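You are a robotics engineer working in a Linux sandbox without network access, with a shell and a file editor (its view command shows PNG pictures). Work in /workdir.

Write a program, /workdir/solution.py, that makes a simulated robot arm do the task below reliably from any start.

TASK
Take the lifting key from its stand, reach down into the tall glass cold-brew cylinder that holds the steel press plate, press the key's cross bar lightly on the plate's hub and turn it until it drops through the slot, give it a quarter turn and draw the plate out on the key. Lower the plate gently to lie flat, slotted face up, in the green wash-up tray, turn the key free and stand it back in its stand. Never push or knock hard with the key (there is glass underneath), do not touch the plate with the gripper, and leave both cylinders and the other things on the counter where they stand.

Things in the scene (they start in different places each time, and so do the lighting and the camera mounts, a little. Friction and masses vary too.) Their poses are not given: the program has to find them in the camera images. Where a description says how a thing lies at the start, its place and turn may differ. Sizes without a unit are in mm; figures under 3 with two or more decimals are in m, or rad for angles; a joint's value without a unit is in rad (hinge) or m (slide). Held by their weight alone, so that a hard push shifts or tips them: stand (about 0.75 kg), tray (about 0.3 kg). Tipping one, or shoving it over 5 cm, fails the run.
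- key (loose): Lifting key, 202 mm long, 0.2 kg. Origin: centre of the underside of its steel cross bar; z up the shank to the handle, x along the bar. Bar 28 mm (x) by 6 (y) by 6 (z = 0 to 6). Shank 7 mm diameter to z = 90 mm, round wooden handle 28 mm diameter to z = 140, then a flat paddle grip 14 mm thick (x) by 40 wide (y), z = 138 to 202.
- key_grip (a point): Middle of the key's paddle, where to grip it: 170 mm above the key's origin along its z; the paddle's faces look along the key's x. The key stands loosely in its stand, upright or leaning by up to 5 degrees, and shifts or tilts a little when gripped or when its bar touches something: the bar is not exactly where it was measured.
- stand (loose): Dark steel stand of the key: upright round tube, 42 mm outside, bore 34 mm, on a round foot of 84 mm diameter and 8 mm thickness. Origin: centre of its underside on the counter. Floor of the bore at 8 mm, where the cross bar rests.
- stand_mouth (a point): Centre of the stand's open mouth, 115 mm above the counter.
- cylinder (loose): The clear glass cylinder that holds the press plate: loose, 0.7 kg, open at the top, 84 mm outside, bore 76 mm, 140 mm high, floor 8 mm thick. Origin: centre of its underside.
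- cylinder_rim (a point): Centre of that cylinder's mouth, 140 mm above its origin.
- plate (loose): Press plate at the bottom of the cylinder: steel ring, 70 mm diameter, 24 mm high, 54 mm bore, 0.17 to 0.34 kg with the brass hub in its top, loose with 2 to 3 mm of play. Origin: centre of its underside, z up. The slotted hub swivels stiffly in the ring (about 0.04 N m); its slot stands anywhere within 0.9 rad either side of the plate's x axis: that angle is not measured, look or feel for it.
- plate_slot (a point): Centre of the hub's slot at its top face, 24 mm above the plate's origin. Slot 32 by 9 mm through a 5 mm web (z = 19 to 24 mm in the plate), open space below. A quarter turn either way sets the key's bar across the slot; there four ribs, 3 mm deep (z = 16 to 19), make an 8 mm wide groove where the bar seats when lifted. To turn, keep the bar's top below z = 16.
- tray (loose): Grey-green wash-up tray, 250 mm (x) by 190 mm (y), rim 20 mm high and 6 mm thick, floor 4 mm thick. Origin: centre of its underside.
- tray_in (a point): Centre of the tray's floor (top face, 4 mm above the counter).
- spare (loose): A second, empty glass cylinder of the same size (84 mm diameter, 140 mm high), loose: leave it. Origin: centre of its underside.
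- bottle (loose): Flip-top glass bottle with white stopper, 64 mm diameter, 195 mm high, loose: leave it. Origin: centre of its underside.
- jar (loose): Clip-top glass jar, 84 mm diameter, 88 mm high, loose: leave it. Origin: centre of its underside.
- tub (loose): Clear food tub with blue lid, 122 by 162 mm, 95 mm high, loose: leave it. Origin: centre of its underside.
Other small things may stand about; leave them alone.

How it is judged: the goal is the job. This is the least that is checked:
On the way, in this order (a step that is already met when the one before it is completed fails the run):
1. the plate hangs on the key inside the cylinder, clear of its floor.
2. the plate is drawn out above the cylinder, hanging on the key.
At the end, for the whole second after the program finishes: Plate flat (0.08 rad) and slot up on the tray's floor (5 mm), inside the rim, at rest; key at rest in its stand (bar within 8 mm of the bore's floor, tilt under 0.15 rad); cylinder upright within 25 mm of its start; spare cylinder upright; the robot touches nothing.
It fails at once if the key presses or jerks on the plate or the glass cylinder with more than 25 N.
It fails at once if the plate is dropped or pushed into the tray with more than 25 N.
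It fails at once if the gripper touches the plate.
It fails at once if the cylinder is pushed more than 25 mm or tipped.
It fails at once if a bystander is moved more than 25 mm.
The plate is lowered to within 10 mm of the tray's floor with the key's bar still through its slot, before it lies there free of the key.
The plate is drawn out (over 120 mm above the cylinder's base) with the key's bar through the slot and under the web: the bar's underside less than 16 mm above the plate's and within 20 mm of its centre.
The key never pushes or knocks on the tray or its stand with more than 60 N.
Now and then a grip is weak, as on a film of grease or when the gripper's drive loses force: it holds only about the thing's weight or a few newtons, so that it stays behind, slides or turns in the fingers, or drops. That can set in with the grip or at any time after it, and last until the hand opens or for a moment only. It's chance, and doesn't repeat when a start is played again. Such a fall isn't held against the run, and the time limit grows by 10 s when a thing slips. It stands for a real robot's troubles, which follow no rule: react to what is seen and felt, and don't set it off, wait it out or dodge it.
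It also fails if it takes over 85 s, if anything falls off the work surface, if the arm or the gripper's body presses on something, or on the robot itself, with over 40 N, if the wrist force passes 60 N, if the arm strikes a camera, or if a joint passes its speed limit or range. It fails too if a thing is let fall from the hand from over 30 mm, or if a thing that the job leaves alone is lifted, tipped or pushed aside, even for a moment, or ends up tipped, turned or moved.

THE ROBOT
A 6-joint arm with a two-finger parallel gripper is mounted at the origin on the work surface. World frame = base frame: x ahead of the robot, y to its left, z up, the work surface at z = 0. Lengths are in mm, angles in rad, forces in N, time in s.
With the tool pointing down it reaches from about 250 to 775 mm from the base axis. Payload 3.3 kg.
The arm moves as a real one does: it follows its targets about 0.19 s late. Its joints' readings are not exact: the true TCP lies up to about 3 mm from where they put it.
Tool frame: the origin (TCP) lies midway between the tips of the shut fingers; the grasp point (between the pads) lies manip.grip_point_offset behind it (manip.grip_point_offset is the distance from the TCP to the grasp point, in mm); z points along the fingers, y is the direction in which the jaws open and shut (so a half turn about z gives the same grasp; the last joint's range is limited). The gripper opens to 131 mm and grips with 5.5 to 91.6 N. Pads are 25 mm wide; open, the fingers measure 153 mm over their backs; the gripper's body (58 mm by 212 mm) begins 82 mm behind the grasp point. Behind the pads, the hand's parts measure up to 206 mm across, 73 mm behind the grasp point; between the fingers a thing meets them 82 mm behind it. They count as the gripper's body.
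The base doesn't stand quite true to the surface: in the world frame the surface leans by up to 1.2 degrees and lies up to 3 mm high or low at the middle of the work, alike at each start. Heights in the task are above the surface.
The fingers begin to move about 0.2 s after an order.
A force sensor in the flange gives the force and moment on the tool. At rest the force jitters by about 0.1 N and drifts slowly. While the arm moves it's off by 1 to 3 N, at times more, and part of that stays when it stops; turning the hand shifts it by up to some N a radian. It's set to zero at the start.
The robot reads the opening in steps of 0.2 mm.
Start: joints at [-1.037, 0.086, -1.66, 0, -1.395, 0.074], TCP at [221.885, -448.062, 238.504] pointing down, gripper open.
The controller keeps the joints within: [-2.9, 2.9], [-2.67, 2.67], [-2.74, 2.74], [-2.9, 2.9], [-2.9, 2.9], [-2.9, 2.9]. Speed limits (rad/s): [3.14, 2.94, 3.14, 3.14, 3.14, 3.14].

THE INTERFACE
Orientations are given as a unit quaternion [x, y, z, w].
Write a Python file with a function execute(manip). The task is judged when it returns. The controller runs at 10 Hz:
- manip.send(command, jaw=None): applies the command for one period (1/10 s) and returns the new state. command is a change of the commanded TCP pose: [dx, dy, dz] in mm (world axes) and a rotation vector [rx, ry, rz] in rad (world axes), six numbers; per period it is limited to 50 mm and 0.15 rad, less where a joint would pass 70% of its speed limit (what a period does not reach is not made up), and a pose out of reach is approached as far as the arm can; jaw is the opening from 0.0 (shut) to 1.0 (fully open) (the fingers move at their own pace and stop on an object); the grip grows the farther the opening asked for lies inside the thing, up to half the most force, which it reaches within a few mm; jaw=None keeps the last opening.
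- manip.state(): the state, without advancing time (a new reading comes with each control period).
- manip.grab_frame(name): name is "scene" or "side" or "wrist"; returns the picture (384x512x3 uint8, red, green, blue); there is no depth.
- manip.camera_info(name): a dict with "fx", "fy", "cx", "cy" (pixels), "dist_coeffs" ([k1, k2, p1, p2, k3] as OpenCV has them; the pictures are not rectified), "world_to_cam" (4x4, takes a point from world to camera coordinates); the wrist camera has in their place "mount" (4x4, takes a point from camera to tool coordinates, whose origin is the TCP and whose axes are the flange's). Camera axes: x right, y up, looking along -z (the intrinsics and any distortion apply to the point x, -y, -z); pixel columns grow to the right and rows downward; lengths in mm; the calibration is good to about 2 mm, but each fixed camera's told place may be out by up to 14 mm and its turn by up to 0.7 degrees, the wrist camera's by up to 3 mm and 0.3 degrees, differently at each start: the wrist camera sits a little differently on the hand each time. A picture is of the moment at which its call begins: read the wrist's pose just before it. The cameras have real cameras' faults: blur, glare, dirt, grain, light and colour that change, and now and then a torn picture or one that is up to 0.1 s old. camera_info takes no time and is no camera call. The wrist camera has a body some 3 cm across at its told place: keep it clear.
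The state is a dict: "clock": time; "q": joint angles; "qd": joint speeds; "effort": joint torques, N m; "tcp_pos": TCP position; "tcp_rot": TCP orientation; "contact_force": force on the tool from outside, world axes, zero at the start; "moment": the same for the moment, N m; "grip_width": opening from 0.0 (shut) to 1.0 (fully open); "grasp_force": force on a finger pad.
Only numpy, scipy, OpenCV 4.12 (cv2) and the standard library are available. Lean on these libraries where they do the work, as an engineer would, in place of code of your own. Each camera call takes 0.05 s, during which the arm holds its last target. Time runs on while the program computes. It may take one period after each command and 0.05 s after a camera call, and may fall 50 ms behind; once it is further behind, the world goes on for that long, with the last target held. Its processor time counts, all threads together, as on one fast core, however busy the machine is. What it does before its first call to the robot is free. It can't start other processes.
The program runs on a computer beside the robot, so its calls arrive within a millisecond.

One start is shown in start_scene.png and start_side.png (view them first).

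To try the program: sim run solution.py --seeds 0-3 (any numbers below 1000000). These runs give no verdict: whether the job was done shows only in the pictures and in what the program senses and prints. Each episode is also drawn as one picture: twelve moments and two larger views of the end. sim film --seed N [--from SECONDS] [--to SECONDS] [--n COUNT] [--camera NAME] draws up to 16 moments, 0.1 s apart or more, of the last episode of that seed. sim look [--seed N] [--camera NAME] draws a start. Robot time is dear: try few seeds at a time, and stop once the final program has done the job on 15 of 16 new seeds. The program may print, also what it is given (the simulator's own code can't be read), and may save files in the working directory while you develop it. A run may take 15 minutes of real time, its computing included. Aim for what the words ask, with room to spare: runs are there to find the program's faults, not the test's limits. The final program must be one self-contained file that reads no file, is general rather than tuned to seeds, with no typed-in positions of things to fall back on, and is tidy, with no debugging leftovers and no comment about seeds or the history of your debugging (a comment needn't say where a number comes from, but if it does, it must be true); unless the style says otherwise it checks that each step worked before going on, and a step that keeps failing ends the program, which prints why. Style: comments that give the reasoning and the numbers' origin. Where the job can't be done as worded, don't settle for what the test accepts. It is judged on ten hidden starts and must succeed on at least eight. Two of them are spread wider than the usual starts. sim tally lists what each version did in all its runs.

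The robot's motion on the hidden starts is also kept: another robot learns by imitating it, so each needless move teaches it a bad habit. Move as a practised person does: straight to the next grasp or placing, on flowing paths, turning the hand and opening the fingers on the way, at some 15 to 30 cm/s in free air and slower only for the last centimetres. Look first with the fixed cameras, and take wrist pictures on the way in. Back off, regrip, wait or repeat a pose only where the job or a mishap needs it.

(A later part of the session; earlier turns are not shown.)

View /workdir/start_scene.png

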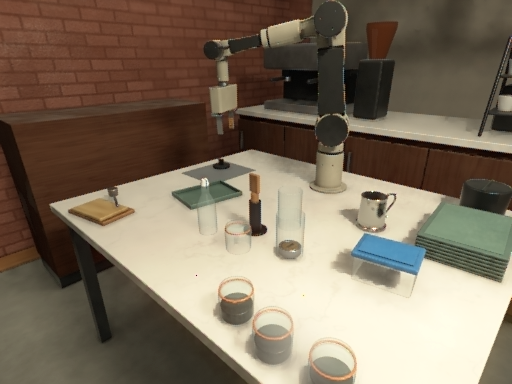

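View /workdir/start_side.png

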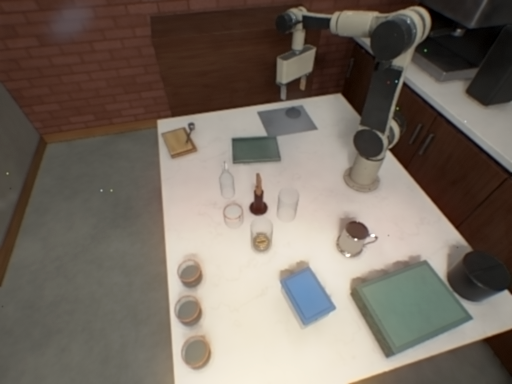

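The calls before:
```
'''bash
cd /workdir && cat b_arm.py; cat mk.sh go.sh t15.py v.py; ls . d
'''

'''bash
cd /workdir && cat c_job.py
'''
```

```text


# ---------------------------------------------------------------- the arm

X, Y, Z, YAW, PITCH, ROLL = range(6)  # a hand pose as six numbers; pitch = roll = 0 points straight down
PERIOD = 0.1

CRUISE = 270.0  # top speed in free air, mm/s
SPIN = 0.95  # top turning speed, rad/s: 0.15 rad a command, in periods stretched to 0.15 s by a picture
RAMP = 0.5  # time to gather or lose speed
ACCELERATION = 600.0  # up and down, mm/s^2: 6 % more load on the grip
LEVEL, TILT = [X, Y], [PITCH, ROLL]


def hand_matrix(six):
    T = pose(six[:3])
    T[:3, :3] = Rotation.from_euler("ZYX", six[3:] + (0, 0, np.pi)).as_matrix()
    return T


def hand_six(T, yaw_near):
    yaw, pitch, roll = Rotation.from_matrix(T[:3, :3] @ np.diag([1, -1, -1])).as_euler("ZYX")
    return np.r_[T[:3, 3], yaw_near + (yaw - yaw_near + np.pi) % (2 * np.pi) - np.pi, pitch, roll]


def progress(t, duration):
    """Share of a stroke done after time t: speed rises as a half cosine, holds, and falls likewise."""
    ramp = min(RAMP, duration / 2)

    def covered(t):
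        rising = min(t, ramp)
        return (rising - ramp / np.pi * np.sin(np.pi * rising / ramp)) / 2 + t - rising

    t = min(max(t, 0), duration)
    return covered(t) / (duration - ramp) if t < duration / 2 else 1 - covered(duration - t) / (duration - ramp)


class Arm:
    """Sideways motion and turning are a sum of strokes, which all lead to `goal`.  The height follows
    an aim of its own, since it must be able to creep and to stop at a touch."""

    def __init__(self, manip):
        self.manip = manip
        self.read(manip.state())
        self.sent = hand_six(self.tcp, 0.0)  # the target last given to the arm
        self.sent[Z] += 0.43  # the first reading lies this far below the stated start, in every start tried
        self.goal = self.sent.copy()
        self.strokes = []  # (start time, duration, change)
        self.time, self.last_clock = 0.0, None
        self.jaw = FULL_OPENING
        self.climb = 0.0  # present vertical speed
        self.rise_to(self.sent[Z])

    def read(self, state):
        self.tcp = pose(state["tcp_pos"])
        self.tcp[:3, :3] = Rotation.from_quat(state["tcp_rot"]).as_matrix()
        self.push = state["contact_force"][2]  # upward
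        self.opening = state["grip_width"] * FULL_OPENING
        self.squeeze = state["grasp_force"]

    def steer(self, goal, axes, at_least=0.0):
        """Bring these axes to the goal's values, by a stroke that blends into those under way."""
        change = np.zeros(6)
        change[axes] = np.asarray(goal)[axes] - self.goal[axes]
        if norm(change[:3]) < 0.2 and norm(change[3:]) < 0.002:
            return
        cruising = max(norm(change[:3]) / CRUISE, norm(change[3:]) / SPIN)
        duration = cruising + RAMP if cruising > RAMP else 2 * np.sqrt(cruising * RAMP)
        self.strokes.append((self.time, max(duration, self.left(axes), at_least, 0.3), change))
        self.goal += change

    def rise_to(self, z, top=CRUISE, passing=0.0):
        """Aim for a height, up or down, to stop there or to arrive at the speed `passing`."""
        self.aim = (z, top, passing)

    def left(self, axes):
        """Time until the strokes along these axes end."""
        return max([start + duration - self.time for start, duration, change in self.strokes
                    if change[axes].any()], default=0.0)

    def off(self, axes):
        """How far the hand, as measured, is from the goal along these axes."""
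        return norm((hand_six(self.tcp, self.goal[YAW]) - self.goal)[axes])

    def to_go(self, axes):
        """The same for the target; the hand takes the target's path, 0.19 s later."""
        return norm((self.sent - self.goal)[axes])

    def hold(self, z):
        """Put the height target at z at once."""
        self.goal[Z], self.climb = z, 0.0
        self.rise_to(z)

    def halt(self):
        self.strokes, self.goal = [], self.sent.copy()
        self.hold(self.sent[Z])

    def step(self):
        """One control period.  Motion runs by the clock, so that pictures don't make its speed falter."""
        clock = self.manip.state()["clock"]
        dt = PERIOD if self.last_clock is None else np.clip(clock - self.last_clock, PERIOD, 1.5 * PERIOD)
        self.time, self.last_clock = self.time + dt, clock

        z, top, passing = self.aim
        way = z - self.goal[Z]
        # Braking ends in a taper, which leaves the lagging arm time to slow down as well.
        speed = min(top, max(passing, 8) + min(4 * abs(way), np.sqrt(ACCELERATION * abs(way))), abs(way) / dt + passing)
        wanted = np.sign(way) * speed - self.climb
        limit = ACCELERATION * dt * (2 if wanted * self.climb < 0 else 1)  # braking may be brisker
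        self.climb += np.clip(wanted, -limit, limit)
        self.goal[Z] += self.climb * dt

        self.strokes = [s for s in self.strokes if s[0] + s[1] > self.time + 1e-6]
        target = self.goal - sum(change * (1 - progress(self.time - start, duration))
                                 for start, duration, change in self.strokes)
        change = target - self.sent
        change /= max(1, norm(change[:3]) / 49, norm(change[3:]) / 0.148)  # the controller drops any excess
        turn = hand_matrix(self.sent + change)[:3, :3] @ hand_matrix(self.sent)[:3, :3].T
        self.sent = self.sent + change
        self.read(self.manip.send(np.r_[change[:3], Rotation.from_matrix(turn).as_rotvec()],
                                  self.jaw / FULL_OPENING))
(cat a_vision.py b_arm.py c_job.py rec.py; echo "TRIG=${1:-None}"; cat dev_tail.py) > dev.py
#!/bin/bash
# go.sh prog seeds tag
sim run $1 --seeds $2 > log 2>&1
awk -v t=$3 '/^seed/{s=$2;sub(":","",s)} /REC d/{print "mv",$2,"d/" t s ".pkl"}' log | sh
grep -v -e 'REC d' -e drawn log
from a_vision import *
from dbg import *
import time
ims=[]
for f,t0,t1,foot,yaw in(('k12',17.5,18.3,[626.2,113.5,9.3],.48),('k14',18.3,19.2,[555,244,33],2.1)):
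    r=load(f); I=r['info']['wrist']; mt=calibrate_mount(r['frames'][0][2],I)
    for n,s,im in r['frames']:
        if n=='wrist' and t0<s['clock']<t1:
            v=wrist_view(im,I,tcp(s)@mt); t=time.time(); K=see_key(v,np.array(foot),yaw); print(f,s['tcp_pos'],K,'%.3f'%(time.time()-t)); ims.append(draw(im,v,(275,220),(45,85),3))
sheet(ims,6)
from dbg import *
import pickle,sys,types
r=load(sys.argv[1]); ts=eval(sys.argv[2])
W=[f for f in r['frames'] if f[0]=='wrist'][1:]; T=np.array([n[0] for n in r['notes']]); ims=[]
full=len(sys.argv)>3
for t in ts:
    k=np.argmin(abs(T-t)); v=types.SimpleNamespace(dbg=r['notes'][k][1])
    im=draw(W[k][2],v,(256,160),(255,159),1) if full else draw(W[k][2],v,(280,205),(45,75),4)
    cv2.putText(im,'%.1f'%T[k],(5,20),0,.7,(255,0,0),2); ims.append(im)
sheet(ims,4 if full else 5)
.:
a_vision.py
b_arm.py
c_exp.py
c_job.py
d
dbg.py
dev.py
dev_tail.py
go.sh
log
m.py
mk.sh
p2.py
p3.py
p4.py
pics
pl.py
probe.py
rec.py
start_scene.png
start_side.png
t0.py
t1.py
t10.py
t11.py
t12.py
t13.py
t14.py
t15.py
t2.py
t3.py
t4.py
t5.py
t6.py
t7.py
t8.py
t9.py
v.py
vis0.py
vis1.py

d:
f0.pkl
f10.pkl
f2.pkl
f4.pkl
f5.pkl
f8.pkl
g0.pkl
g4.pkl
g5.pkl
h0.pkl
h1.pkl
h10.pkl
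h2.pkl
h3.pkl
h4.pkl
h5.pkl
h6.pkl
h7.pkl
h8.pkl
h9.pkl
k11.pkl
k12.pkl
k13.pkl
k14.pkl
s0.pkl
s1.pkl
s10.pkl
s11.pkl
s2.pkl
s3.pkl
s4.pkl
s5.pkl
s6.pkl
s7.pkl
s8.pkl
s9.pkl
```

```text


# ---------------------------------------------------------------- the job

OPEN = 50.0  # 18 mm of room on either side of the 14 mm paddle
FIRM = 32.0  # pad force: a sound grip reads 46 N, half of the gripper's most
TRAVEL = 210.0  # the lowest point of the load clears the 195 mm bottle
SLOPE = 0.021  # the counter's steepest, 1.2 degrees
CREEP = 8.0  # towards glass: a touch at this speed was measured to peak at 7 to 10 N
FEATHER = 3.0  # onto the hub: from about 4 N on, friction under the turning bar swings the key in the pads
PRESS = 2.0  # on the hub; the sensor's noise is 0.3 N when creeping
ASKEW = 0.3  # the bar lands this far turned from the slot, so that both its ends rest on the hub
TURN_DEPTH = 17.5  # of the bar's underside below the hub's top: clear of the ribs from 14, on the floor at 24
HANG = 11.0  # the same when the plate hangs on the bar
BELOW = PLATE_HEIGHT - HANG  # the hanging plate then reaches this far below the bar
WRIST_RANGE = 2.0  # how far the hand may face away from straight outward; the joint allows 2.9
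TRIES = 4


class Slip(Exception):
    """The key has slid in the fingers or left them."""


class Sightings:
    """The median of the last few measurements, which outvotes a stale, torn or misread picture."""

    def __init__(self, keep=3, yaw_index=None):
        self.keep, self.yaw_index, self.recent, self.value = keep, yaw_index, [], None

    def add(self, found):
        if found is None:
            return False
        if self.yaw_index is not None and self.value is not None:
            found[self.yaw_index] = nearest(found[self.yaw_index], self.value[self.yaw_index])
        self.recent = (self.recent + [found])[-self.keep:]
        self.value = np.median(self.recent, axis=0)
        return True


def outward(place):
    return np.arctan2(place[1], place[0])


def direction(yaw):
    return np.array([np.cos(yaw), np.sin(yaw)])


def within_wrist_range(yaw, place):
    return np.clip(yaw, outward(place) - WRIST_RANGE, outward(place) + WRIST_RANGE)


def ceiling(place):
    """Highest TCP at this place: the links reach 864 mm (here with 12 to spare) from a shoulder
    that is level with the wrist when the TCP is at -69 mm, as fitted to the joint readings."""
    return np.sqrt(852 ** 2 - min(norm(place[:2]), 775) ** 2) - 69


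class Job:
    def __init__(self, manip):
        self.manip = manip
        self.info = manip.camera_info("wrist")
        self.mount = calibrate_mount(manip.grab_frame("wrist"), self.info)
        self.sound_grip = np.array([0, 0, -manip.grip_point_offset, 0, 0, 0.0])

        # The two cameras' errors are mostly shifts, and the stand, which both see well, reveals them.
        views = [fixed_view(manip, name) for name in ("scene", "side")]
        finds = rough_stand(views)
        self.rough = np.mean(finds, axis=0)
        shifts = [find - self.rough for find in finds]
        self.key_yaw = rough_key_yaw(views, finds)
        self.plate_guesses = rough_plates(views, shifts, self.rough)
        self.tray = rough_tray(views, shifts)

        self.arm = Arm(manip)
        # All heights count from the stand's underside, taken as zero.  An error there goes into the key's
        # apparent length in the hand, and so cancels wherever the bar is to meet something.
        self.stand = np.r_[self.rough, 0]
        self.hub = Sightings(yaw_index=3)
        self.hub_height, self.hub_felt = BORE_FLOOR + PLATE_HEIGHT, False
        self.held = None  # the numbers of held_pose while the key is in the hand
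        self.skew = 0.0  # the key's apparent tilt across the pads: the camera's error, so alike for every grip
        self.free = 0.0  # the upward force with the key touching nothing
        self.sense = 1  # of the turn in the slot
        self.pivot = None  # where the bar was when its turn began
        self.tilt = 0.0  # of the hanging plate, as last seen
        self.nudge = 0.0  # of the bar along the slot, learnt from a plate that hung tilted
        self.key_in = "stand"  # or "air", "cylinder" (above the hub), "plate" (through the slot)
        self.plate_in = "cylinder"  # or "air", "tray"
        self.forget_grip()

    # ------------------------------------------------------------ seeing and feeling on the move

    def log(self, *a):  # DBG
        print("%5.1f" % self.manip.state()["clock"], *[np.round(x, 2) if not isinstance(x, str) and x is not None else x for x in a])  # DBG

    def look(self):
        tcp, half = self.arm.tcp, self.arm.opening / 2
        view = wrist_view(self.manip.grab_frame("wrist"), self.info, tcp @ self.mount)
        view.hidden = [view.hull(block((-13, 13), (side * half, side * (half + 13)), (-70, 0)), tcp)[1]
                       for side in (-1, 1)]
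        view.hidden.append(np.float32([(0, 278), (512, 278), (512, 384), (0, 384)]))  # the fingers' carriages
        self.manip.views.append((self.manip.state()["clock"], view))  # DBG
        return view

    def ticks(self, limit, what):
        """Control periods for one step of the job, which must be over within `limit` seconds."""
        end = self.arm.time + limit
        while self.arm.time < end:
            self.arm.step()
            if self.held is not None and self.arm.opening < 9:  # the paddle is 14 thick
                raise Slip
            yield
        raise Failure(f"could not {what}")

    def forget_grip(self):
        self.bars, self.slid, self.last_slide = Sightings(keep=9), 0.0, 0.0
        # How far the bar's height may be out: the joints' readings, and more unless gripped in the stand.
        self.doubt = 4.0 if self.key_in == "stand" else 8.0

    def watch_key(self, bar_shows):
        """Take a picture and follow the key in the hand.  Returns the view and the key's polygons in it."""
        view, tcp = self.look(), self.arm.tcp
        slide = see_slide(view, tcp, self.held)
        if min(slide, self.last_slide) > 4:  # twice running, and beyond this measurement's error
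            self.log("slide", slide)  # DBG
            self.held[Z] += slide
            self.slid, self.doubt = self.slid + slide, 8.0
            self.bars, slide = Sightings(keep=9), 0.0
        self.last_slide = slide
        if bar_shows and slide <= 4 and self.bars.add(see_bar(view, tcp, self.held)) and len(self.bars.recent) > 2:
            self.held = self.bars.value.copy()
            self.skew = self.held[3]
        parts = [SHANK, HANDLE, PADDLE] + ([] if self.key_in == "plate" else [BAR])
        return view, [view.hull(part, self.key())[1] for part in parts]

    def check_grip(self):
        """For where the key can be set down; in mid-air the best that can be done is to go on."""
        if self.arm.squeeze < FIRM or self.slid > 8:
            raise Slip

    def key(self):
        return self.arm.tcp @ held_pose(self.held)

    def bar(self):
        return self.key()[:3, 3]

    def hand_for(self, x, y, z, yaw):
        """The hand's six numbers that hold the key upright with its bar at x, y, z, the hand facing `yaw`."""
        return hand_six(standing(x, y, z, yaw - np.pi / 2) @ inv(held_pose(self.held)), yaw)

    def reach(self):
        """Height of the TCP above the bar."""
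        return self.hand_for(0, 0, 0, 0)[Z]

    def steer_bar(self, place, yaw, at_least=0.0):
        goal = self.hand_for(place[0], place[1], 0, yaw)
        self.arm.steer(goal, LEVEL + TILT)
        self.arm.steer(goal, [YAW], at_least)

    def bar_to(self, z, **speeds):
        self.arm.rise_to(z + self.reach(), **speeds)

    def bar_target(self):
        """The height of the bar as commanded, which the bar itself follows 0.19 s later."""
        return self.arm.sent[Z] - self.reach()

    def cruise_height(self, below, *places):
        return min([TRAVEL + below] + [ceiling(place) - self.reach() for place in places])

    def lower(self, z, top, passing, what):
        """Bring the bar down through free air, so that it passes z at a speed fit for creeping."""
        for _ in self.ticks(8, what):
            self.watch_key(bar_shows=False)
            self.bar_to(z, top=top, passing=passing)
            if self.bar_target() < z + 1:
                return

    def creep(self, z, speed, feather_below=-np.inf, touch=2.0):
        """Lower the bar to z, or until it meets something; tells whether it did.  The sensor's offset
        wanders, so the force is compared with that of the moments before."""
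        arm, before = self.arm, [self.arm.push]
        self.bar_to(z, top=speed, passing=speed)
        for _ in self.ticks(10, "lower the key"):
            pace, threshold = (FEATHER, 1.1) if self.bar_target() < feather_below else (speed, touch)
            self.free = np.median(before[-5:])
            if arm.push - self.free > threshold:
                arm.hold(arm.tcp[2, 3])  # the target had run on into the obstacle
                arm.step()
                if arm.push - self.free > 0.8 * threshold:  # a real touch lasts, noise and the sway of braking do not
                    return True
                self.log("false touch")  # DBG
            if self.bar_target() <= z + 0.1:
                arm.hold(arm.goal[Z])
                return False
            before.append(arm.push)
            self.bar_to(z, top=pace, passing=pace)

    # ------------------------------------------------------------ taking the key

    def grasp_pose(self, key, foot):
        """The hand's six numbers for gripping the key seen as `key`, its bar near `foot`."""
        yaw = nearest(key[3] + np.pi / 2, self.arm.goal[YAW])
        if abs(yaw - outward(foot)) > WRIST_RANGE:
            yaw = nearest(yaw, outward(foot))
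        if self.key_in == "stand":
            # The closing pads right the key, and the bore leaves it only 3 mm of room that way.
            along = direction(yaw)
            key = [*(foot[:2] + along * (along @ (key[:2] - foot[:2]))), foot[2], 0, 0, 0]
        return hand_six(key_pose([*key[:3], yaw - np.pi / 2, *key[4:]]) @ inv(held_pose(self.sound_grip)), yaw)

    def key_foot(self):
        """Where the bar comes to rest if the key is let go: in the stand, on the hub, or down in the plate."""
        if self.key_in == "stand":
            return self.stand + (0, 0, BORE_FLOOR)
        return np.r_[self.hub.value[:2], self.hub_height - PLATE_HEIGHT * (self.key_in == "plate")]

    def take_key(self):
        """Fly in over the key, looking, and grip it."""
        arm, in_stand, foot = self.arm, self.key_in == "stand", self.key_foot()
        stand, key = Sightings(), Sightings(yaw_index=3)
        self.held, arm.jaw, goal = None, OPEN, None
        arm.rise_to(min(foot[2] + 280, ceiling(foot)))  # 80 mm over the key, for a good view of it
        if norm(arm.goal[LEVEL] - foot[:2]) > 100:
            arm.steer([*foot, nearest(self.key_yaw + np.pi / 2, outward(foot) - 0.3), 0, 0], LEVEL + [YAW])
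        patience = arm.time + arm.left(LEVEL) + 3
        for _ in self.ticks(15, "reach the key"):
            clearance = arm.tcp[2, 3] - foot[2] - 202  # of the fingertips over the key's top
            if clearance > (0 if in_stand else 40):  # a leaning key may be behind the hand until then
                view = self.look()
                if in_stand and stand.add(see_stand(view, self.stand)):
                    self.stand = stand.value[0]
                    foot = self.key_foot()
                if stand.value is not None or not in_stand:
                    key.add(see_key(view, foot, None if in_stand else self.key_yaw))
                if in_stand:
                    self.hub.add(see_hub(view, self.hub_height))
            if len(key.recent) < 2:
                if arm.time > patience:
                    raise Failure(f"the key is not to be seen standing in the {self.key_in}")
                continue
            goal = self.grasp_pose(key.value, foot)
            arm.steer(goal, LEVEL + TILT)
            arm.steer(goal, [YAW])
            # Straight on down if the hand will be lined up by the time it gets to the paddle's top.
            spare = (arm.sent[Z] - foot[2] - 205) / 150
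            if arm.left(LEVEL + [YAW]) < spare + 0.25 or arm.to_go(LEVEL) < 8 and arm.to_go([YAW]) < 0.25 or spare < 0:
                arm.rise_to(goal[Z], top=150)
            elif arm.left(LEVEL) < 0.9:
                arm.rise_to(foot[2] + 215, top=150)
            if abs(arm.tcp[2, 3] - goal[Z]) < 6 and arm.left(LEVEL + [YAW]) < 0.1:  # the fingers start late
                break
        self.log("stand", self.stand, "key", key.value, "hub", self.hub.value)  # DBG
        self.close(foot[2])

    def close(self, floor):
        """Shut the fingers on the key, which rests at the height `floor`; afresh if the grip feels weak."""
        arm = self.arm
        for _ in range(TRIES):
            arm.jaw, widths = 0.0, []
            for _ in self.ticks(3, "shut the fingers"):
                widths.append(arm.opening)
                if len(widths) > 2 and np.ptp(widths[-2:]) < 0.5 and (arm.squeeze > 1 or arm.opening < 2):
                    break
            self.log("grip", arm.opening, arm.squeeze)  # DBG
            if not 11 < arm.opening < 17:  # not the paddle's faces
                raise Slip
            if arm.squeeze > FIRM:
                depth = (arm.tcp[2, 3] - floor) / -arm.tcp[2, 2] - GRIP_HEIGHT
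                self.held = np.array([0, 0, depth, self.skew, 0, 0])
                self.forget_grip()
                return
            self.let_go(30)
        raise Failure("the grip stays weak")

    def let_go(self, width):
        self.held, self.arm.jaw = None, width
        for _ in self.ticks(3, "open the fingers"):
            if self.arm.opening > 26:
                return

    def recover(self):
        """After a slip: set the key down where it came from, if it is still in the hand, and grip it anew."""
        arm = self.arm
        self.log("RECOVER", self.key_in, self.plate_in, arm.opening, arm.squeeze, self.slid)  # DBG
        arm.halt()
        if self.key_in == "air" or self.plate_in == "air":
            raise Failure("the key slipped out of the fingers on the way and fell")
        self.sense = np.sign(outward(arm.goal) - arm.goal[YAW]) or 1
        foot, self.key_yaw = self.key_foot(), arm.goal[YAW] - np.pi / 2
        if self.held is None or arm.opening < 9:
            self.let_go(OPEN)
            return self.take_key()
        self.lower(foot[2] + 4 + self.doubt, 120, CREEP, "set the key down")
        self.creep(foot[2] + 2 - self.doubt, CREEP)
        arm.rise_to(foot[2] + GRIP_HEIGHT + self.sound_grip[Z], top=100)
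        self.let_go(30)
        for _ in self.ticks(3, "return to the grip"):
            if abs(arm.tcp[2, 3] - arm.aim[0]) < 4:
                break
        self.close(foot[2])

    def draw_key(self):
        """Lift the key straight out of its stand, until the bar is about to clear the mouth."""
        for _ in self.ticks(10, "lift the key"):
            height = self.cruise_height(0, self.stand)
            self.bar_to(height)
< truncated lines 307-433 >
...left(LEVEL) < 0.35:
                return

    # ------------------------------------------------------------ the plate

    def turn_bar(self, across):
        """Sink the bar below the ribs and turn it about the hub's centre until it lies across the slot, or along it."""
        arm, yaw, slots, free = self.arm, None, [self.hub.value[3]], self.arm.push
        self.pivot = self.bar()[:2]
        for _ in self.ticks(10, "turn the key in the plate"):
            if arm.push - free > 5:  # on the floor: the heights were out
                self.log("FLOOR in turn", self.bar())  # DBG
                self.hub_height, free = self.bar()[2] + PLATE_HEIGHT, np.inf
                arm.hold(arm.tcp[2, 3])
            self.bar_to(self.hub_height - TURN_DEPTH, top=15)
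            crossing = abs(np.sin(heading(self.key()) - slots[-1]))
            # The handle hides half of the slot as that comes to lie across the bar, which spoils its angle.
            if self.watch_plate(crossing > 0.9) and crossing < 0.85:
                slots.append(self.hub.recent[-1][3])
            if yaw is None and abs(self.bar_target() - self.hub_height + TURN_DEPTH) < 2.5:
                self.log("turn", self.hub.value, self.bar())  # DBG
                yaw = arm.goal[YAW] + self.sense * 0.4  # of two ways equally long, the one wanted
            if yaw is not None:
                yaw = nearest(np.median(slots[-12:]) + (0 if across else np.pi / 2), yaw)
                if abs(yaw - outward(self.hub.value)) > WRIST_RANGE + 0.6:
                    raise Failure("the hub turns with the key")
                self.centre_bar(yaw, across)
                if arm.left([YAW]) > 0.3 or abs(yaw - arm.goal[YAW]) > 0.015:
                    arm.steer(self.hand_for(0, 0, 0, yaw), [YAW])
                if arm.off([YAW]) < 0.04 and arm.left([YAW]) < 0.2:
                    self.log("turned", self.hub.value, self.bar(), heading(self.key()))  # DBG
                    return

    def watch_plate(self, bar_across):
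        """Follow the hub, and the bar too when it shows through the slot.  Tells whether the hub was seen."""
        view, polygons = self.watch_key(bar_shows=False)
        self.check_grip()
        if bar_across and self.plate_in == "cylinder":
            found = see_bar_through_slot(view, self.arm.tcp, self.held)
            if found is not None:
                self.held += 0.5 * (found - self.held)
        return self.follow_hub(view, polygons, self.hub_height)

    def centre_bar(self, yaw, across):
        """Aim the bar at the middle of the slot's length, and return how far off it still is.  Across the
        slot the shank centres the plate by itself, and to chase the hub that way would only shove it along."""
        along = direction(yaw if across else yaw + np.pi / 2)
        place = self.pivot + along * ((self.hub.value[:2] - self.pivot) @ along + across * self.nudge)
        self.arm.steer(self.hand_for(*place, 0, yaw), LEVEL + TILT)
        return abs((self.bar()[:2] - place) @ along)

    def line_up(self, across):
        """Rise to just under the ribs, but no farther until the bar is under its way up.  The groove leaves
        it 1 mm either side and the slot 2; half of that is kept in hand for the camera's error."""
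        arm, end, good = self.arm, self.arm.time + 2.5, 0
        for _ in self.ticks(4, "line up the bar"):
            self.bar_to(self.hub_height - 15.5, top=CREEP)
            self.watch_plate(across)
            good = good + 1 if self.centre_bar(arm.goal[YAW], across) < (0.45 if across else 1) else 0
            if good > 1 and (not across or self.bar()[2] > self.hub_height - 18) or arm.time > end:
                self.log("lined", good, self.centre_bar(arm.goal[YAW], across))  # DBG
                return

    def plate_state(self, view, polygons):
        """How the plate is seen: "lies" where it was, "hangs" level, is "tilted" (the sign is kept), or None."""
        resting = self.hub.value
        if self.bar()[2] > self.hub_height + 7:  # lying and hanging are then over 4 pixels apart
            found = see_hub(view, resting[2], resting, polygons, slot_shows=False)
            if found is not None and norm(found[:2] - resting[:2]) < 2.2:
                return "lies"
        found = see_hanging(view, self.key(), polygons)
        self.log("   hanging", found, self.bar()[2] - self.hub_height + 24)  # DBG
        if found is None:
            return None
        self.tilt, distance = found
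        if distance < 2.4 and abs(self.tilt) < 0.4:  # on a rib the plate tips by 0.8 rad, 6 pixels aside
            return "hangs"
        return "tilted" if abs(self.tilt) > 0.25 else None

    def lift(self, wanted, clear, height, top):
        """Lift the key out of the plate, or with it, towards `height`, until the bar is about to pass `clear`.
        Returns the plate's state, at once if that is not the one wanted."""
        seen = []
        for _ in self.ticks(12, "lift the key"):
            sure = seen.count(wanted) > 1
            # Slowly until the bar is seated under the web, or has entered the slot.
            self.bar_to(height, top=15 if self.bar_target() < self.hub_height - 11 else top if wanted in seen else 60)
            view, polygons = self.watch_key(bar_shows=wanted == "lies" and sure)
            self.check_grip()
            if not sure and self.bar()[2] > self.hub_height + (7 if wanted == "lies" else -2):
                seen.append(self.plate_state(view, polygons))
                if seen[-1] != wanted and seen.count(seen[-1]) > (4 if seen[-1] is None else 1):
                    return seen[-1]
            if sure and self.bar_target() > min(clear, height - 1):
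                return wanted

    def lower_again(self):
        """Put back a plate that has come up wrongly.  False if the bar lands on the hub instead, being out of the slot."""
        self.lower(self.hub_height + self.doubt, 80, CREEP, "lower the plate again")
        return not self.creep(self.hub_height - HANG - 2, CREEP, touch=4.5)  # more than the plate's 3.3 N

    def draw_plate(self):
        """Give the quarter turn and draw the plate out of the cylinder, if it does hang on the bar."""
        rim = self.hub_height - PLATE_HEIGHT - BORE_FLOOR + RIM
        for _ in range(TRIES):
            self.turn_bar(across=True)
            self.line_up(across=True)
            state = self.lift("hangs", rim + BELOW + 10, self.cruise_height(BELOW, self.bar(), self.tray_spot()), 160)
            self.log("draw", str(state))  # DBG
            if state == "hangs":
                self.plate_in = "air"
                return
            if state == "tilted":  # the bar is on the rib of the side that is up
                self.nudge -= 0.9 * np.sign(self.tilt)
            if state == "lies" or not self.lower_again():  # the bar came back out through the slot
                self.key_in = "cylinder"
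                return
        raise Failure("the plate does not hang level on the key")

    def tray_spot(self):
        """Where the plate is to lie: the tray's middle, or up to 30 mm nearer if that is at arm's length."""
        middle = self.tray + self.stand[:2] - self.rough
        return middle * (1 - np.clip(norm(middle) - 690, 0, 30) / norm(middle))

    def lay_plate(self):
        """Carry the plate to the tray and lower it until it lies there, the bar still through its slot."""
        arm, spot, green = self.arm, self.tray_spot(), False
        yaw = within_wrist_range(arm.goal[YAW], spot)
        doubt = self.doubt + SLOPE * norm(spot - self.hub.value[:2])
        height = self.cruise_height(BELOW, self.bar(), spot)
        self.steer_bar(spot, yaw)
        self.hub_height += TRAY_FLOOR - BORE_FLOOR  # if the counter is level
        self.hub = Sightings(yaw_index=3)
        self.hub.add(np.r_[spot, self.hub_height, yaw])  # in its groove, the bar lies across the slot
        self.sense = np.sign(outward(spot) - yaw) or 1
        landing = self.hub_height - HANG
        for _ in self.ticks(12, "bring the plate to the tray"):
            view, _ = self.watch_key(bar_shows=False)
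            green = green or arm.off(LEVEL) < 150 and see_tray_under(view, spot)
            if arm.to_go(LEVEL) < 60:  # over the tray, whose rim is 95 mm from its middle
                self.bar_to(landing + doubt, passing=15)
            else:
                self.bar_to(height)
            if arm.off(LEVEL) < 5:
                self.plate_in = "tray"  # a slip would leave it there
                self.check_grip()
            if self.bar_target() < landing + 60 and not green:
                raise Failure("the tray is not where it was seen")
            if self.bar_target() < landing + doubt + 1:
                break
        self.plate_in = "tray"
        self.settle(landing - doubt - BELOW)

    def settle(self, lowest):
        """Lower gently until the tray has taken the plate's weight, which is 1.7 N or more."""
        arm, pushes, heights = self.arm, [], []
        self.bar_to(lowest, top=15, passing=15)
        for _ in self.ticks(8, "lower the plate"):
            self.check_grip()
            pushes.append(arm.push)
            heights.append(self.bar()[2])
            if len(pushes) > 2 and pushes[-1] - np.median(pushes[-5:-1]) > 5.5:  # more than any plate: the floor
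                self.log("FLOOR in settle", np.array(pushes))  # DBG
                self.hub_height = heights[-1] + PLATE_HEIGHT
                return arm.hold(arm.tcp[2, 3])
            if len(pushes) > 4 and min(pushes[-2:]) - np.median(pushes[-6:-2]) > 1.1:
                self.hub_height = np.mean(heights[-3:-1]) + HANG
                self.log("landed", self.hub_height, np.array(pushes))  # DBG
                return
            if self.bar_target() < lowest:
                break
        raise Failure("the plate does not come to rest in the tray")

    def free_key(self):
        """Turn the bar into line with the slot and lift it out, leaving the plate."""
        for _ in range(TRIES):
            self.turn_bar(across=False)
            self.line_up(across=False)
            if self.lift("lies", 90, self.cruise_height(0, self.bar(), self.stand), CRUISE) == "lies":
                self.key_in = "air"
                return
            self.log("PLATE CAME ALONG")  # DBG
            if not self.lower_again():
                raise Failure("the key is free, but the plate is not seen lying flat where it was put")
        raise Failure("the key does not come free of the plate")

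    # ------------------------------------------------------------ putting the key back

    def return_key(self):
        """Carry the key to its stand and lower it until it stands on the bore's floor."""
        arm, stand = self.arm, Sightings()
        yaw = within_wrist_range(arm.goal[YAW], self.stand)
        foot, mouth = self.stand, self.stand + (0, 0, MOUTH)
        height = self.cruise_height(0, self.bar(), foot)
        for _ in self.ticks(12, "bring the key to its stand"):
            view, polygons = self.watch_key(bar_shows=True)
            if stand.add(see_stand(view, foot, polygons)):
                foot, mouth = stand.value
            self.steer_bar(mouth, yaw)
            if arm.to_go(LEVEL) > 55:
                self.bar_to(height)
            elif arm.to_go(LEVEL) > 15:
                self.bar_to(RIM + 15, top=150)
            elif arm.to_go(LEVEL) > 2 and self.bar_target() > MOUTH + 13:
                self.bar_to(MOUTH + 15, top=150)
            else:
                self.bar_to(MOUTH + self.doubt, top=150, passing=12)
                if self.bar_target() < MOUTH + self.doubt + 1:
                    break
        self.key_in = "stand"
        self.log("over stand", foot, mouth, self.bar(), len(stand.recent), "held", held_pose(self.held)[:3, 3])  # DBG
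        # Slowly while the bar passes the mouth, and again while the handle does, 90 mm later.
        self.pass_mouth(MOUTH - self.doubt - 1)
        self.lower(MOUTH - 90 + self.doubt, 150, 12, "lower the key into its stand")
        self.pass_mouth(BORE_FLOOR + self.doubt + 1)
        self.creep(BORE_FLOOR - self.doubt - 2, CREEP, feather_below=BORE_FLOOR + 1)
        self.log("floor", self.bar(), arm.push - self.free)  # DBG

    def pass_mouth(self, z):
        """Creep down to z.  If the key catches on the mouth, hop to places around; the bore leaves 3 mm all round."""
        arm, place, yaw = self.arm, self.bar()[:2], self.arm.goal[YAW]
        for radius, angle in product((3, 5.5), yaw + np.pi * np.array([0, 1, 0.5, 1.5])):
            if not self.creep(z, 12):
                return
            self.log("CAUGHT", self.bar())  # DBG
            caught = self.bar()[2]
            self.bar_to(caught + 4)
            for _ in self.ticks(4, "lift the key off the mouth"):
                if self.bar()[2] > caught + 1:
                    self.steer_bar(place + radius * direction(angle), yaw)
                    if arm.off(LEVEL) < 1.2:
                        break
        raise Failure("the key does not go into its stand")

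    def leave(self):
        """Let go, rise clear, and see that the key stands."""
        arm, foot, key = self.arm, self.key_foot(), None
        arm.halt()
        self.let_go(OPEN)
        arm.rise_to(max(foot[2] + 235, arm.sent[Z]), top=200)  # the fingertips end 33 mm above the key
        for _ in self.ticks(4, "see the key standing in its stand"):
            if key is None and arm.tcp[2, 3] > foot[2] + 205:
                key = see_key(self.look(), foot)
            if key is not None and abs(arm.tcp[2, 3] - arm.aim[0]) < 3:
                self.log("left", key)  # DBG
                return

    # ------------------------------------------------------------ the whole

    def carry_on(self):
        """Do what remains of the job, with the key in the hand."""
        if self.key_in == "stand":
            self.draw_key()
        for _ in range(TRIES):
            if self.plate_in == "cylinder":
                if self.key_in == "cylinder":
                    self.back_off()
                if self.key_in != "plate":
                    self.enter_slot()
                self.draw_plate()
        if self.plate_in == "cylinder":
            raise Failure("the plate does not come up on the key")
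        if self.plate_in == "air":
            self.lay_plate()
        self.free_key()
        self.return_key()

    def run(self):
        grip = self.take_key
        for _ in range(TRIES + 1):
            try:
                grip()
                self.carry_on()
                break
            except Slip:
                if self.key_in == "stand" and self.plate_in == "tray":  # it slid home by itself
                    break
                grip = self.recover
        else:
            raise Failure("the key keeps slipping")
        self.leave()


def execute(manip):
    try:
        Job(manip).run()
    except Failure as why:
        print("Stopped:", why)
```

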